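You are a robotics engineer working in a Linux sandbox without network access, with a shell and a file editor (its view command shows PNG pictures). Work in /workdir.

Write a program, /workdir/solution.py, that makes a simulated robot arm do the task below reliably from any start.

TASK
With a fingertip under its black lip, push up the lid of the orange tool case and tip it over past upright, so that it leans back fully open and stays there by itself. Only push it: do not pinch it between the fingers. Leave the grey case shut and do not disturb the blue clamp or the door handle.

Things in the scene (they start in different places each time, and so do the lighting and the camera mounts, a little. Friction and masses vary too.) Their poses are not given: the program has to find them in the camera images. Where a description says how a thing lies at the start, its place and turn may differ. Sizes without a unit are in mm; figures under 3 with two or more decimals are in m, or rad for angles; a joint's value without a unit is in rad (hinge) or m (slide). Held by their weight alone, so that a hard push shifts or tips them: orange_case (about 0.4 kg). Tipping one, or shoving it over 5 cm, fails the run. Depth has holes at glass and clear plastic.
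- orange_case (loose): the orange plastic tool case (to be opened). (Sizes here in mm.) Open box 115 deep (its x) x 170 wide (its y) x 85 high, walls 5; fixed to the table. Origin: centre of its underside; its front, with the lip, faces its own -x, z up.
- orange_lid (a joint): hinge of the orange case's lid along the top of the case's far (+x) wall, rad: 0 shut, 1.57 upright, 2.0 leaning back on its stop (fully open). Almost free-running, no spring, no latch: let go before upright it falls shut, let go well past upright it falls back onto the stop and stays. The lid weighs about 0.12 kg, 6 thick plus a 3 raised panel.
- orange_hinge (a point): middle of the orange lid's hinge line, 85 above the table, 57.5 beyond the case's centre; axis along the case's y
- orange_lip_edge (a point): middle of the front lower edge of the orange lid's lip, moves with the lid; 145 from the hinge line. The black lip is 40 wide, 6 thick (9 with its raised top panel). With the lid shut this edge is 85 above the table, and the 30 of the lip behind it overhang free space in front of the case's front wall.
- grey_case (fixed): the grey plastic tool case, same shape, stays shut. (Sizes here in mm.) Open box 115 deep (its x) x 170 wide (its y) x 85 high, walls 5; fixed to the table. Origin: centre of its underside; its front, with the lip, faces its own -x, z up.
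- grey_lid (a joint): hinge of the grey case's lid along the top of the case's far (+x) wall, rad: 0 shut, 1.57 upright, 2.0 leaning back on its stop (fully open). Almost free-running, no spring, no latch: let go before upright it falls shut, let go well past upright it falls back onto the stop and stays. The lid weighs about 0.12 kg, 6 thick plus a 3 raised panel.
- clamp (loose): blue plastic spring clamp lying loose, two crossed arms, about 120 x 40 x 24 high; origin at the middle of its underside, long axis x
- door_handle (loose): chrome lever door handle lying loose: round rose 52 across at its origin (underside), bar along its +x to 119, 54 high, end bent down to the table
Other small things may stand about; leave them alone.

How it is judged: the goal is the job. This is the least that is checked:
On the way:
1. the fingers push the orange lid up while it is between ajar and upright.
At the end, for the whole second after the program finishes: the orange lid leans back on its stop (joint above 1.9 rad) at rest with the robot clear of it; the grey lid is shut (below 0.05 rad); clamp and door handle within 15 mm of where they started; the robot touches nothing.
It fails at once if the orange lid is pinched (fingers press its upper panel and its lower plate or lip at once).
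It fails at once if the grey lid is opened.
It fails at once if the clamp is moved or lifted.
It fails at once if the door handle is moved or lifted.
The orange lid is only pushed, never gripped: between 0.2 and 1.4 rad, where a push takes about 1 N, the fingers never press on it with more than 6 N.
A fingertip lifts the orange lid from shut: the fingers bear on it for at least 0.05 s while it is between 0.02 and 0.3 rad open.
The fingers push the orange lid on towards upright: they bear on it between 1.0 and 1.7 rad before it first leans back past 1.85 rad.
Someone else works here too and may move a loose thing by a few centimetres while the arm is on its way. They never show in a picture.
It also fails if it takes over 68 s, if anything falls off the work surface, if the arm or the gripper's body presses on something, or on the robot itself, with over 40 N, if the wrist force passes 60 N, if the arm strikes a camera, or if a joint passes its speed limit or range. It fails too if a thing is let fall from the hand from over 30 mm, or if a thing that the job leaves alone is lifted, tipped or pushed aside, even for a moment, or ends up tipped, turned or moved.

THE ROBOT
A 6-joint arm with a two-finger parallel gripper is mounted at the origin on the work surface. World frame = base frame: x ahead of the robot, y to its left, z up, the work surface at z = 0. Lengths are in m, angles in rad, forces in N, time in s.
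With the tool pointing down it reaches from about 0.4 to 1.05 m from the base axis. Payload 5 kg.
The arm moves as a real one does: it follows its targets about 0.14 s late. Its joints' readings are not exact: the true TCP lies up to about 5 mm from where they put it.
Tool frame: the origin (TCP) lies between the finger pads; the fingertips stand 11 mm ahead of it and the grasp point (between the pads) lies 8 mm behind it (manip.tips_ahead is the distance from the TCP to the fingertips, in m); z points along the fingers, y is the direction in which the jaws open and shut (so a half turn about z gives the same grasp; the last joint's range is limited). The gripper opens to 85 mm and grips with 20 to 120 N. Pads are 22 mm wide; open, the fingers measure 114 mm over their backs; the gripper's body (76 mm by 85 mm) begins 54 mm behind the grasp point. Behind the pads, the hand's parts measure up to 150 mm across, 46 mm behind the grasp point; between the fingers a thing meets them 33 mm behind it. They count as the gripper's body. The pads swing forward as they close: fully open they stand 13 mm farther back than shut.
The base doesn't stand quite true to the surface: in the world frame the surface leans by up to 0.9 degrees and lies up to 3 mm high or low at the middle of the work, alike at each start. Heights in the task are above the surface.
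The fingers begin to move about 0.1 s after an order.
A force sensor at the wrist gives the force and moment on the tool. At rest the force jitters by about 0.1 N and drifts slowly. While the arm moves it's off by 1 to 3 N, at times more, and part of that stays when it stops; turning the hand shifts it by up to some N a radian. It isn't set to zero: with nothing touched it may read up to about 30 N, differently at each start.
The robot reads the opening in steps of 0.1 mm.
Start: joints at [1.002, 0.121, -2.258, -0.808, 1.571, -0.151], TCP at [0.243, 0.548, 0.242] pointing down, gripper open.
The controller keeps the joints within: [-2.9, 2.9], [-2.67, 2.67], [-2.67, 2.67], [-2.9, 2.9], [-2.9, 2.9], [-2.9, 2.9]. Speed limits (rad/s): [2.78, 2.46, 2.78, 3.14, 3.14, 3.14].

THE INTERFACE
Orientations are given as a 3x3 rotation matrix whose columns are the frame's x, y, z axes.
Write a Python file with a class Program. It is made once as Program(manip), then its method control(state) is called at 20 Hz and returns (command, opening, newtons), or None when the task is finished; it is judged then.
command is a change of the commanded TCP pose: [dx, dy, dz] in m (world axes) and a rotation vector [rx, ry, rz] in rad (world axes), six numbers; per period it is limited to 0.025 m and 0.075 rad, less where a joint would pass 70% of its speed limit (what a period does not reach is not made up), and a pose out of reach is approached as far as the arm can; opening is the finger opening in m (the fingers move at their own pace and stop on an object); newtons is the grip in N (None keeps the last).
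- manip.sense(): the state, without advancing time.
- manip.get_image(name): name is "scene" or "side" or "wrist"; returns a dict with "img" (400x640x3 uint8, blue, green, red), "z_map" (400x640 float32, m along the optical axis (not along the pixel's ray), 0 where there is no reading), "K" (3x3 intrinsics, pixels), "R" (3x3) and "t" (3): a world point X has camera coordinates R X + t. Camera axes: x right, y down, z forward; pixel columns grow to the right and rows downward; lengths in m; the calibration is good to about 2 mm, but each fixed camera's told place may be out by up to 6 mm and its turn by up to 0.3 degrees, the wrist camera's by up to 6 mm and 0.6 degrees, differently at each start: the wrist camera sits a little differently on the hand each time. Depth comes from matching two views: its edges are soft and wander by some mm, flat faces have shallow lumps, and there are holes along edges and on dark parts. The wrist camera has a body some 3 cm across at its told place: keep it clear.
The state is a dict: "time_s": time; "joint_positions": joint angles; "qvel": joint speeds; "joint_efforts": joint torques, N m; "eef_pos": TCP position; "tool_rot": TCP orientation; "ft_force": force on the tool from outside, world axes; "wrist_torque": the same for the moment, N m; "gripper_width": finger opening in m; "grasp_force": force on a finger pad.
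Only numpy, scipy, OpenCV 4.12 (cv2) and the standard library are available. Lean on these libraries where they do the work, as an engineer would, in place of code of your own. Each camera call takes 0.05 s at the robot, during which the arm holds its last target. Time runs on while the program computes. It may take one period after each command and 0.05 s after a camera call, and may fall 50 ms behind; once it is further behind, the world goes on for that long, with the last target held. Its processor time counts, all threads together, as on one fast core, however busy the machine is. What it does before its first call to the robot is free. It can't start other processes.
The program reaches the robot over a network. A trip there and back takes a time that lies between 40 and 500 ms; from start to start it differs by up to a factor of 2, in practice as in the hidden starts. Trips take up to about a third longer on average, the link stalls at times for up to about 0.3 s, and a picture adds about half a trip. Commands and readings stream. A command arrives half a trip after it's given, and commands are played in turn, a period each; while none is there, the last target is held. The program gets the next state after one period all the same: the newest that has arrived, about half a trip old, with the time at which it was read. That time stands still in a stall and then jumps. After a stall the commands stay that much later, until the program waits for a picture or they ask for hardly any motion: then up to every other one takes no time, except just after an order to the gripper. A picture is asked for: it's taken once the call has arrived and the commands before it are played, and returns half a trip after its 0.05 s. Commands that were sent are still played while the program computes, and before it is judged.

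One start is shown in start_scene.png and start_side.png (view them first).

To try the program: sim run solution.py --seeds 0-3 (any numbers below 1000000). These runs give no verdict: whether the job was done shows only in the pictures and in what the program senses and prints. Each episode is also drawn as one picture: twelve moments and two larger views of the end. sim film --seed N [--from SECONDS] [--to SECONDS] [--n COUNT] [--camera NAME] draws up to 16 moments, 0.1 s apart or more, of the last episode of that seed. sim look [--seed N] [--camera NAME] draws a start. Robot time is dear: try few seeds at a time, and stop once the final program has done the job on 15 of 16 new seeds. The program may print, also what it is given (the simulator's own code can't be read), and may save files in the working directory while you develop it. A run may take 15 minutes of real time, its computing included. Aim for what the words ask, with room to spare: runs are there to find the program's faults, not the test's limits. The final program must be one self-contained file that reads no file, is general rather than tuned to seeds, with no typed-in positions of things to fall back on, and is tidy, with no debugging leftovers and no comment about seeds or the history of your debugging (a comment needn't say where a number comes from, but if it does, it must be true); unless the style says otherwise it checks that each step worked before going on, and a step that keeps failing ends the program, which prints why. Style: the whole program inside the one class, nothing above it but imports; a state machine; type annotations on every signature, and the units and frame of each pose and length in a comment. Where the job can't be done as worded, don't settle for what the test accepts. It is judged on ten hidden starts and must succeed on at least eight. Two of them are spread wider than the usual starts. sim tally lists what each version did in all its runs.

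View /workdir/start_scene.png

View /workdir/start_side.png

```bash
cd /workdir; ls -la; sim --help; sim run --help; sim look --help; sim film --help; python3 -c "import cv2,scipy,numpy,sys;print(cv2.__version__,scipy.__version__,numpy.__version__,sys.version)"; nproc
```

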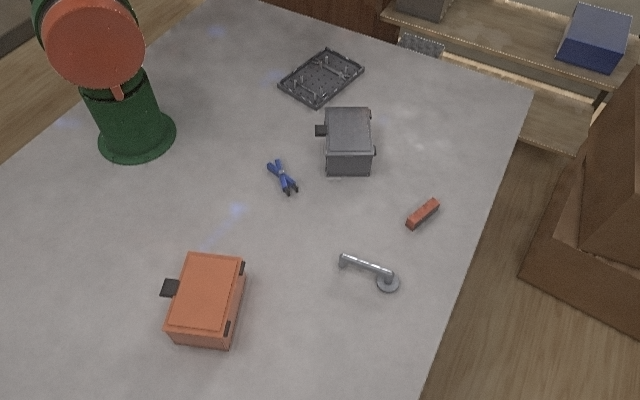

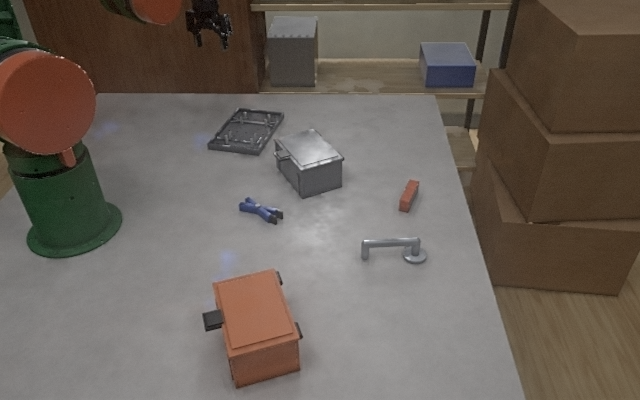

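```text
total 644
drwxr-xr-x  3 agent agent   4096 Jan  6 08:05 .
drwxr-xr-x 23 root  root    4096 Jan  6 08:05 ..
drwxr-xr-x  2 agent agent   4096 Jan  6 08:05 pics
-rw-r--r--  1 agent agent 328371 Jan  1  1970 start_scene.png
-rw-r--r--  1 agent agent 313709 Jan  1  1970 start_side.png
usage: sim [-h] {run,look,film,tally} ...

positional arguments:
  {run,look,film,tally}

options:
  -h, --help            show this help message and exit
usage: sim run [-h] [--seeds SEEDS] [--film] program

positional arguments:
  program

options:
  -h, --help     show this help message and exit
  --seeds SEEDS
  --film
usage: sim look [-h] [--seed SEED] [--camera CAMERA]

options:
  -h, --help       show this help message and exit
  --seed SEED
  --camera CAMERA
usage: sim film [-h] [--seed SEED] [--from START] [--to STOP] [--n N]
                [--camera CAMERA]

options:
  -h, --help       show this help message and exit
  --seed SEED
  --from START
  --to STOP
  --n N
  --camera CAMERA
4.12.0 1.16.1 2.3.5 3.13.15 (main, Aug  5 2026, 12:25:43) [GCC 15.3.0]
4
```

```bash
cd /workdir; for s in 1 2 3 4 5 6 7 8; do sim look --seed $s --camera scene; done; sim look --seed 1 --camera wrist; ls pics
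```

```bash
cd /workdir; mkdir -p data; cat > probe.py <<'E'
import numpy as np, pickle, time, os
class Program:
    def __init__(s, m):
        s.m=m
        print([a for a in dir(m) if not a.startswith('_')], m.tips_ahead)
    def control(s, st):
        print(st)
        d={'st':st}
        for n in ('scene','side','wrist'):
            d[n]=s.m.get_image(n); print(n, s.m.sense()['time_s'], -d[n]['R'].T@d[n]['t'], d[n]['K'], d[n]['R'])
        pickle.dump(d,open('data/p%d.pkl'%len(os.listdir('data')),'wb'))
        return None
E
sim run probe.py --seeds 0-1; ls data pics
```

```text
picture: /workdir/pics/look_1.png
picture: /workdir/pics/look_2.png
picture: /workdir/pics/look_3.png
picture: /workdir/pics/look_4.png
picture: /workdir/pics/look_5.png
picture: /workdir/pics/look_6.png
picture: /workdir/pics/look_7.png
picture: /workdir/pics/look_8.png
picture: /workdir/pics/look_9.png
look_1.png
look_2.png
look_3.png
look_4.png
look_5.png
look_6.png
look_7.png
look_8.png
look_9.png
```

```text
seed 0: ran (2.58 s)
  peaks (forces smoothed over 0.04 s; joint_speed as a share of its limit): {'wrist_N': 0.04, 'joint_speed': 0.0}
  printed:
    ['MotionError', 'get_image', 'sense', 'tips_ahead'] 0.011
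    {'time_s': 0.0, 'joint_positions': array([ 1.00190367,  0.12127335, -2.25809648, -0.80825659,  1.57080165,
           -0.15110297]), 'qvel': array([ 3.67070503e-04, -2.62465918e-04, -4.17250418e-04, -8.49698445e-04,
           -1.06557008e-04, -1.91700895e-05]), 'joint_efforts': array([-4.36515820e-01, -5.29007903e+01,  3.94904472e+01, -9.96036626e+00,
           -2.34007634e-02,  9.21867088e-03]), 'eef_pos': array([0.24343873, 0.54835367, 0.24211638]), 'tool_rot': array([[ 4.05741224e-01,  9.13987981e-01, -1.75203144e-04],
           [ 9.13987944e-01, -4.05741258e-01, -2.64127907e-04],
           [-3.12496876e-04, -5.29659815e-05, -9.99999950e-01]]), 'ft_force': array([ 2.54955043,  4.9154016 , -8.23426483]), 'wrist_torque': array([ 0.1164517 , -0.14696685, -0.05071414]), 'grasp_force': 0.0, 'gripper_width': 0.085342}
    scene 0.2667 [ 0.85851679 -0.53531014  0.93896178] [[441.14801852   0.         316.49056283]
     [  0.         441.14801852 201.13596191]
     [  0.           0.           1.        ]] [[ 0.87204255  0.48942899 -0.001029  ]
     [ 0.40089957 -0.71550766 -0.57212614]
     [-0.28075138  0.49850581 -0.820165  ]]
    side 0.7167 [ 0.66150529 -0.9302342   0.75740477] [[510.36214985   0.         315.83663056]
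     [  0.         510.36214985 199.74200395]
     [  0.           0.           1.        ]] [[ 9.95636590e-01  9.33148142e-02  3.56016556e-04]
     [ 5.59556270e-02 -5.93965189e-01 -8.02542411e-01]
     [-7.46776346e-02  7.99060511e-01 -5.96594964e-01]]
    wrist 1.1667 [0.29334531 0.60321453 0.37264957] [[377.87792115   0.         320.9964792 ]
     [  0.         377.87792115 198.54965901]
     [  0.           0.           1.        ]] [[ 9.13960078e-01 -4.05803709e-01 -5.70798550e-04]
     [-3.89601982e-01 -8.77861941e-01  2.78511594e-01]
     [-1.13522120e-01 -2.54326093e-01 -9.60432698e-01]]
seed 1: ran (2.29 s)
  peaks (forces smoothed over 0.04 s; joint_speed as a share of its limit): {'wrist_N': 0.04, 'joint_speed': 0.0}
  printed:
    ['MotionError', 'get_image', 'sense', 'tips_ahead'] 0.011
    {'time_s': 0.0, 'joint_positions': array([ 1.00190506,  0.12127462, -2.25809842, -0.80825798,  1.57080204,
           -0.15109927]), 'qvel': array([-1.11111949e-04,  7.46193603e-05, -3.15262344e-04, -5.90685255e-04,
            1.22407549e-03,  5.84186351e-04]), 'joint_efforts': array([-4.31495455e-01, -5.29311484e+01,  3.95019054e+01, -9.95692817e+00,
            2.18189869e-03,  2.15171918e-02]), 'eef_pos': array([0.24343744, 0.54835335, 0.24211492]), 'tool_rot': array([[ 4.05743323e-01,  9.13987049e-01, -1.76524530e-04],
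           [ 9.13987012e-01, -4.05743358e-01, -2.65463202e-04],
           [-3.14253584e-04, -5.36312058e-05, -9.99999949e-01]]), 'ft_force': array([ 0.73617458, -4.67518286, -2.1230248 ]), 'wrist_torque': array([-0.04130745,  0.0255465 , -0.05695529]), 'grasp_force': 0.0, 'gripper_width': 0.085342}
    scene 0.225 [ 0.86098616 -0.55622511  0.90029104] [[441.14801852   0.         316.49056283]
     [  0.         441.14801852 201.13596191]
     [  0.           0.           1.        ]] [[ 0.87852746  0.47766558  0.00500975]
     [ 0.38294859 -0.69797642 -0.60512751]
     [-0.28555189  0.53353961 -0.79611281]]
    side 0.5833 [ 0.66119406 -0.9160932   0.77201056] [[510.36214985   0.         315.83663056]
     [  0.         510.36214985 199.74200395]
     [  0.           0.           1.        ]] [[ 0.99696356  0.07193667 -0.02981249]
     [ 0.0200754  -0.60735221 -0.794179  ]
     [-0.07523728  0.79116902 -0.60695217]]
    wrist 0.8833 [0.29333869 0.60321857 0.37265568] [[377.87792115   0.         320.9964792 ]
     [  0.         377.87792115 198.54965901]
     [  0.           0.           1.        ]] [[ 9.13960037e-01 -4.05803801e-01 -5.70718692e-04]
     [-3.89602128e-01 -8.77861978e-01  2.78511274e-01]
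     [-1.13521946e-01 -2.54325821e-01 -9.60432790e-01]]
2 run
data:
p0.pkl
p1.pkl

pics:
look_1.png
look_2.png
look_3.png
look_4.png
look_5.png
look_6.png
look_7.png
look_8.png
look_9.png
```

```bash
cd /workdir; python3 -c "
import cv2,numpy as np
im=[cv2.resize(cv2.imread(f'pics/look_{i}.png'),(640,400)) for i in range(1,10)]
cv2.imwrite('m.png',np.vstack([np.hstack(im[i:i+3]) for i in (0,3,6)]))"; ls run; sim tally
```

View /workdir/m.png

```text
version 1, probe.py: 2 runs, on seeds 0-1; peak wrist force 0 N, highest fall 0 mm, largest shift of a thing to be left alone 0 mm
The program as it stands hasn't run.
ls: cannot access 'run': No such file or directory
```

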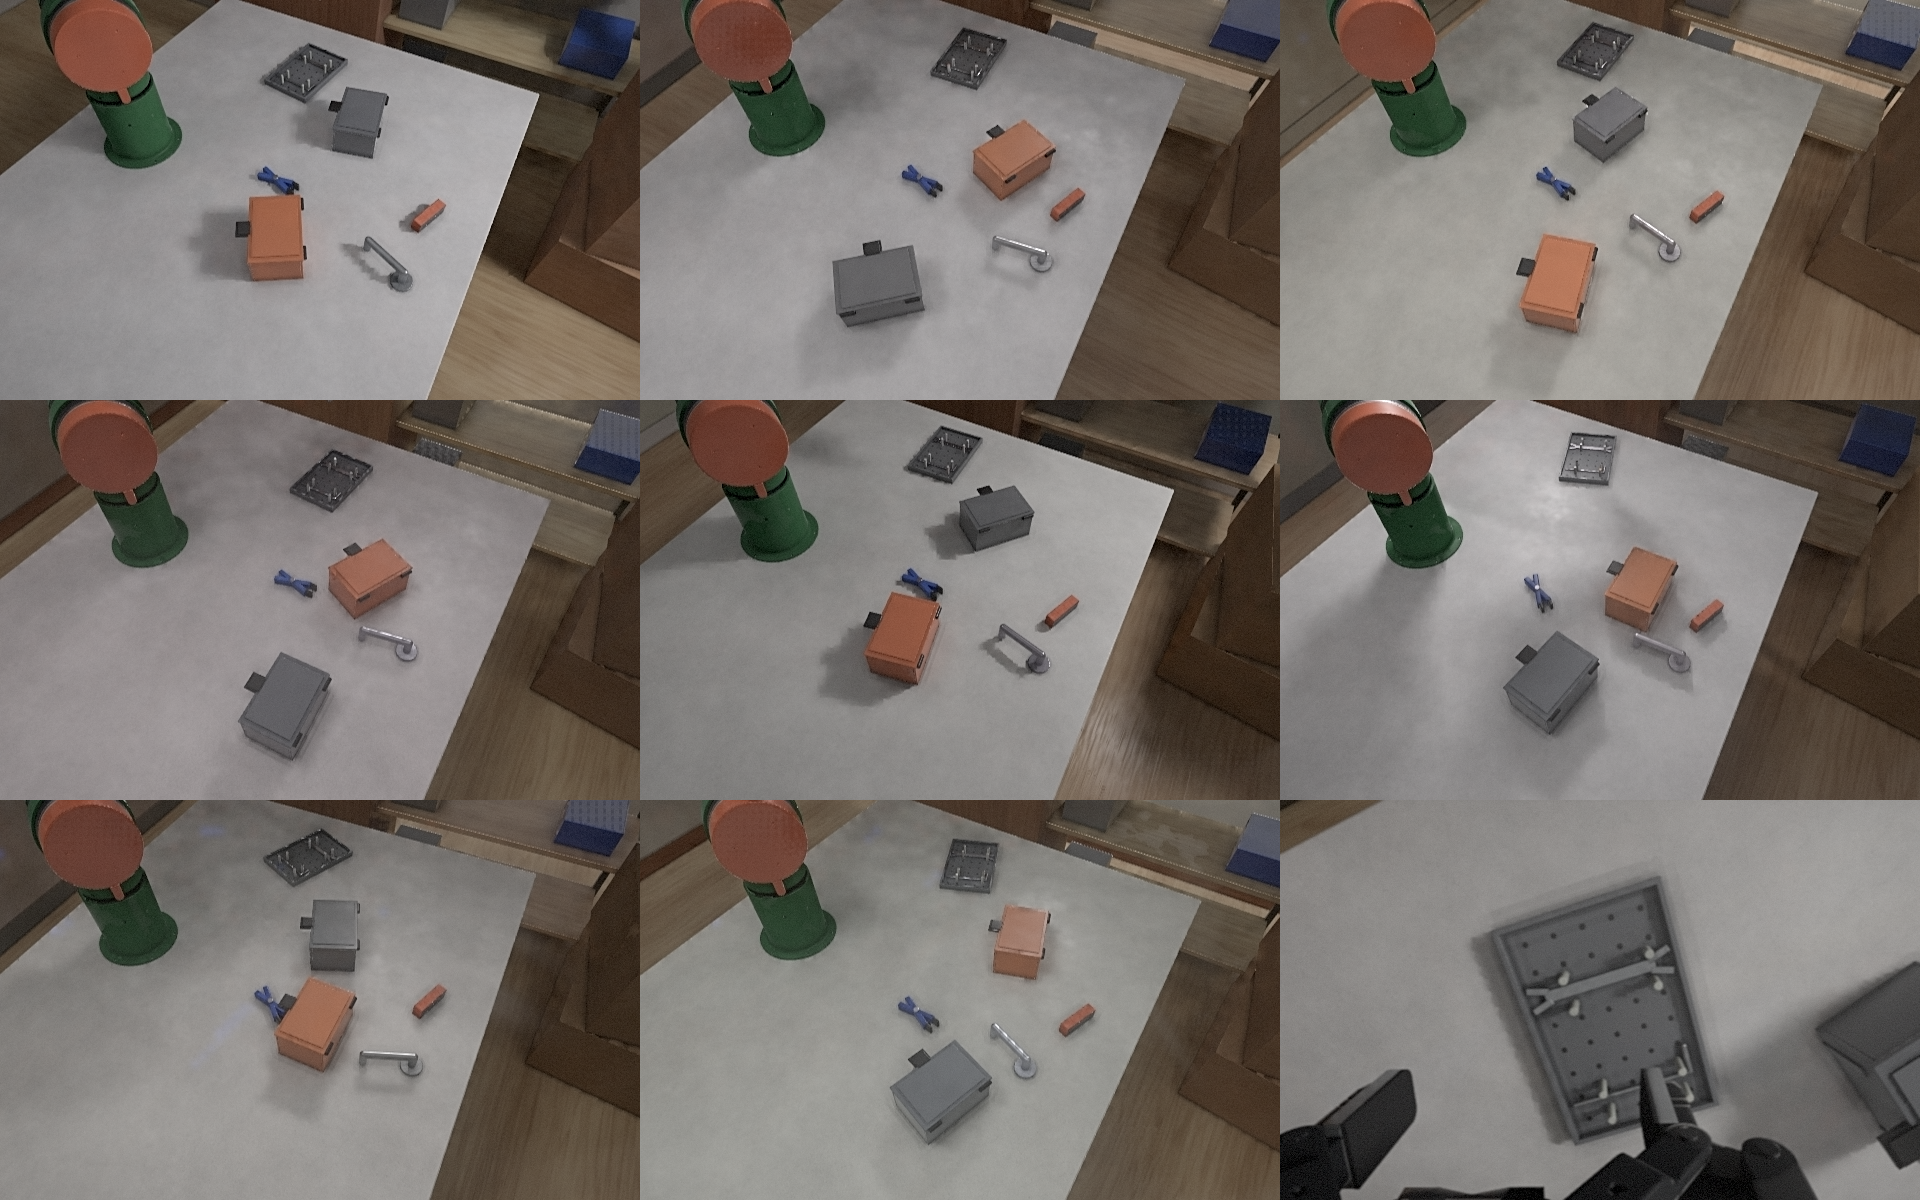

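```bash
cd /workdir; cat > probe2.py <<'E'
import numpy as np, pickle
from scipy.spatial.transform import Rotation as Ro
class Program:
    def __init__(s, m):
        s.m=m; s.g=s.run(); s.log=[]; s.im=[]
    def control(s, st):
        s.st=st; s.log.append(st)
        return next(s.g,None)
    def go(s,p,R,T):
        n=int(T*20); u=np.linspace(0,1,n+1); w=np.diff(3*u**2-2*u**3)
        d=np.r_[np.array(p)-s.p, Ro.from_matrix(R@s.R.T).as_rotvec()]
        for k in w: yield d*k,0.0,20
        for k in range(16): yield np.zeros(6),0.0,20
        s.p,s.R=np.array(p),R
        print(np.round(s.st['eef_pos']-s.p,4), np.round(Ro.from_matrix(s.st['tool_rot']@R.T).as_rotvec(),3), np.round(s.st['joint_positions'],2), s.st['ft_force'].round(1),s.st['gripper_width'])
        s.im.append({n:s.m.get_image(n) for n in ('wrist','scene','side')}|{'st':s.st})
    def run(s):
        s.p,s.R=s.st['eef_pos'],s.st['tool_rot']
        def O(yaw,tilt):
            return Ro.from_euler('ZY',[yaw,-tilt]).as_matrix()@np.diag([1,-1,-1.])
        yield from s.go([.6,.1,.35],O(0,0),3)
        yield from s.go([.7,.1,.3],O(0.5,0.6),3)
        yield from s.go([.7,-.1,.3],O(-0.6,0.6),3)
        yield from s.go([.5,-.3,.3],O(-0.1,0.0),3)
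        yield from s.go([.5,-.3,.2],O(-0.1,0.6),3)
        pickle.dump((s.log,s.im),open('data/k.pkl','wb'))
E
sim run probe2.py --seeds 0; ls pics
```

```text
seed 0: ran (26.97 s)
  peaks (forces smoothed over 0.04 s; joint_speed as a share of its limit): {'wrist_N': 1.46, 'joint_speed': 0.24}
  printed:
    [-0.0004  0.0005  0.    ] [ 0.    -0.     0.001] [ 0.02 -0.05 -2.11 -0.49  1.57  0.02] [ 2.9  4.4 -8.4] 0.0
    [-0.      0.0001  0.0005] [ 0.    -0.001  0.   ] [-0.08  0.44 -2.24 -1.63  1.89 -0.5 ] [ 2.8  4.5 -7.7] 0.0
    [-0.      0.0001  0.    ] [-0.  0.  0.] [-0.2   0.48 -2.21 -1.68  1.35  0.33] [ 3.   4.1 -7.7] 0.0
    [0.0001 0.0003 0.    ] [ 0. -0.  0.] [-0.7  -0.04 -2.24 -0.63  1.57 -0.6 ] [ 3.3  4.3 -8.2] 0.0
    [0.     0.0001 0.0007] [-0.001 -0.001  0.   ] [-0.84  0.65 -2.53 -2.08  1.96 -0.65] [ 3.   4.5 -7.8] 0.0
seed 0 drawn, picture: /workdir/pics/film_3_0.png
1 run
film_3_0.png
look_1.png
look_2.png
look_3.png
look_4.png
look_5.png
look_6.png
look_7.png
look_8.png
look_9.png
```

View /workdir/pics/film_3_0.png

```bash
cd /workdir; cat > kin.py <<'E'
import numpy as np,pickle,cv2
from scipy.optimize import least_squares
from scipy.spatial.transform import Rotation as Ro
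log,ims=pickle.load(open('data/k.pkl','rb'))
Q=np.array([s['joint_positions'] for s in log]);P=np.array([s['eef_pos'] for s in log]);R=np.array([s['tool_rot'] for s in log])
def rz(a):return Ro.from_euler('z',a).as_matrix()
def ry(a):return Ro.from_euler('y',a).as_matrix()
import itertools
best=[]
for s2,s5,s6,o5,o6,o4 in itertools.product((1,-1),(1,-1),(1,-1),range(4),range(4),range(4)):
    q=Q[::40]
    A=rz(q[:,0])@ry(s2*(q[:,1]-q[:,2]+q[:,3])+o4*np.pi/2)@rz(s5*q[:,4]+o5*np.pi/2)@ry(np.pi/2)@rz(s6*q[:,5]+o6*np.pi/2)
    best.append((np.abs(A-R[::40]).max(),s2,s5,s6,o5,o6,o4))
best.sort();print(best[:4])
_,s2,s5,s6,o5,o6,o4=best[0]
B=rz(Q[:,0]);R2=B@ry(s2*Q[:,1]);R3=B@ry(s2*(Q[:,1]-Q[:,2]));R4=B@ry(s2*(Q[:,1]-Q[:,2]+Q[:,3]))
M=np.stack([B[:,:,2],B[:,:,1],R2[:,:,2],R3[:,:,2],R4[:,:,2],R[:,:,2]],-1).reshape(-1,6)
x=np.linalg.lstsq(M,P.ravel(),rcond=None)[0];print(x,np.abs(M@x-P.ravel()).max())
print(np.diff([s['time_s'] for s in log])[:60].round(3))
def dv(z,a,b): return cv2.applyColorMap((np.clip((z-a)/(b-a),0,1)*255).astype('u1'),cv2.COLORMAP_TURBO)*(z>0)[...,None]
def h(d):
    v,u=np.mgrid[:400,:640];X=(np.stack([u,v,u*0+1],-1)@np.linalg.inv(d['K']).T*d['z_map'][...,None]-d['t'])@d['R']
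    return np.where(d['z_map']>0,X[...,2]+1,0)
rows=[np.hstack([i[n]['img'],dv(h(i[n]),.98,1.12)]) for i,n in((ims[0],'scene'),(ims[3],'wrist'),(ims[4],'wrist'),(ims[4],'side'))]
cv2.imwrite('m.png',np.vstack(rows))
E
python3 kin.py
```

View /workdir/m.png

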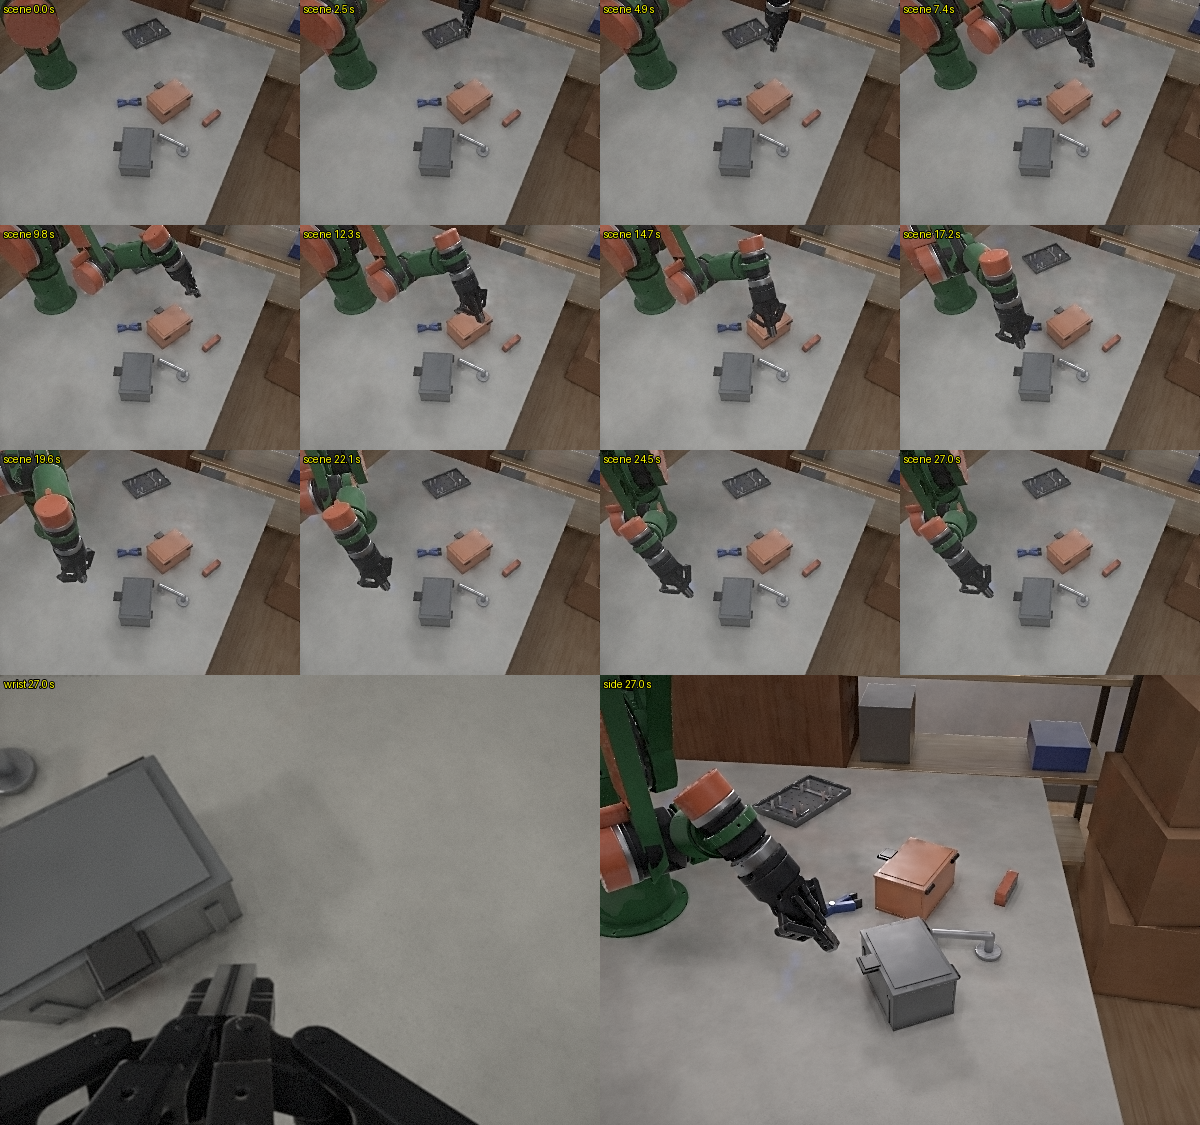

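```text
[(np.float64(7.885823675271065e-10), 1, 1, 1, 3, 2, 0), (np.float64(7.885824230314815e-10), 1, -1, 1, 3, 0, 2), (np.float64(0.621516149775557), 1, 1, 1, 1, 0, 2), (np.float64(0.6215161497755572), 1, -1, 1, 1, 2, 0)]
[0.34908 0.0903  0.41563 0.41327 0.25754 0.22054] 1.0547118733938987e-15
[0.    0.    0.008 0.05  0.075 0.042 0.05  0.042 0.042 0.05  0.042 0.05
 0.067 0.058 0.042 0.05  0.05  0.067 0.05  0.025 0.05  0.033 0.05  0.092
 0.042 0.058 0.05  0.033 0.05  0.033 0.075 0.042 0.033 0.083 0.042 0.025
 0.05  0.05  0.075 0.058 0.05  0.05  0.025 0.042 0.075 0.058 0.05  0.033
 0.05  0.067 0.017 0.05  0.083 0.025 0.042 0.067 0.058 0.05  0.05  0.042]
```

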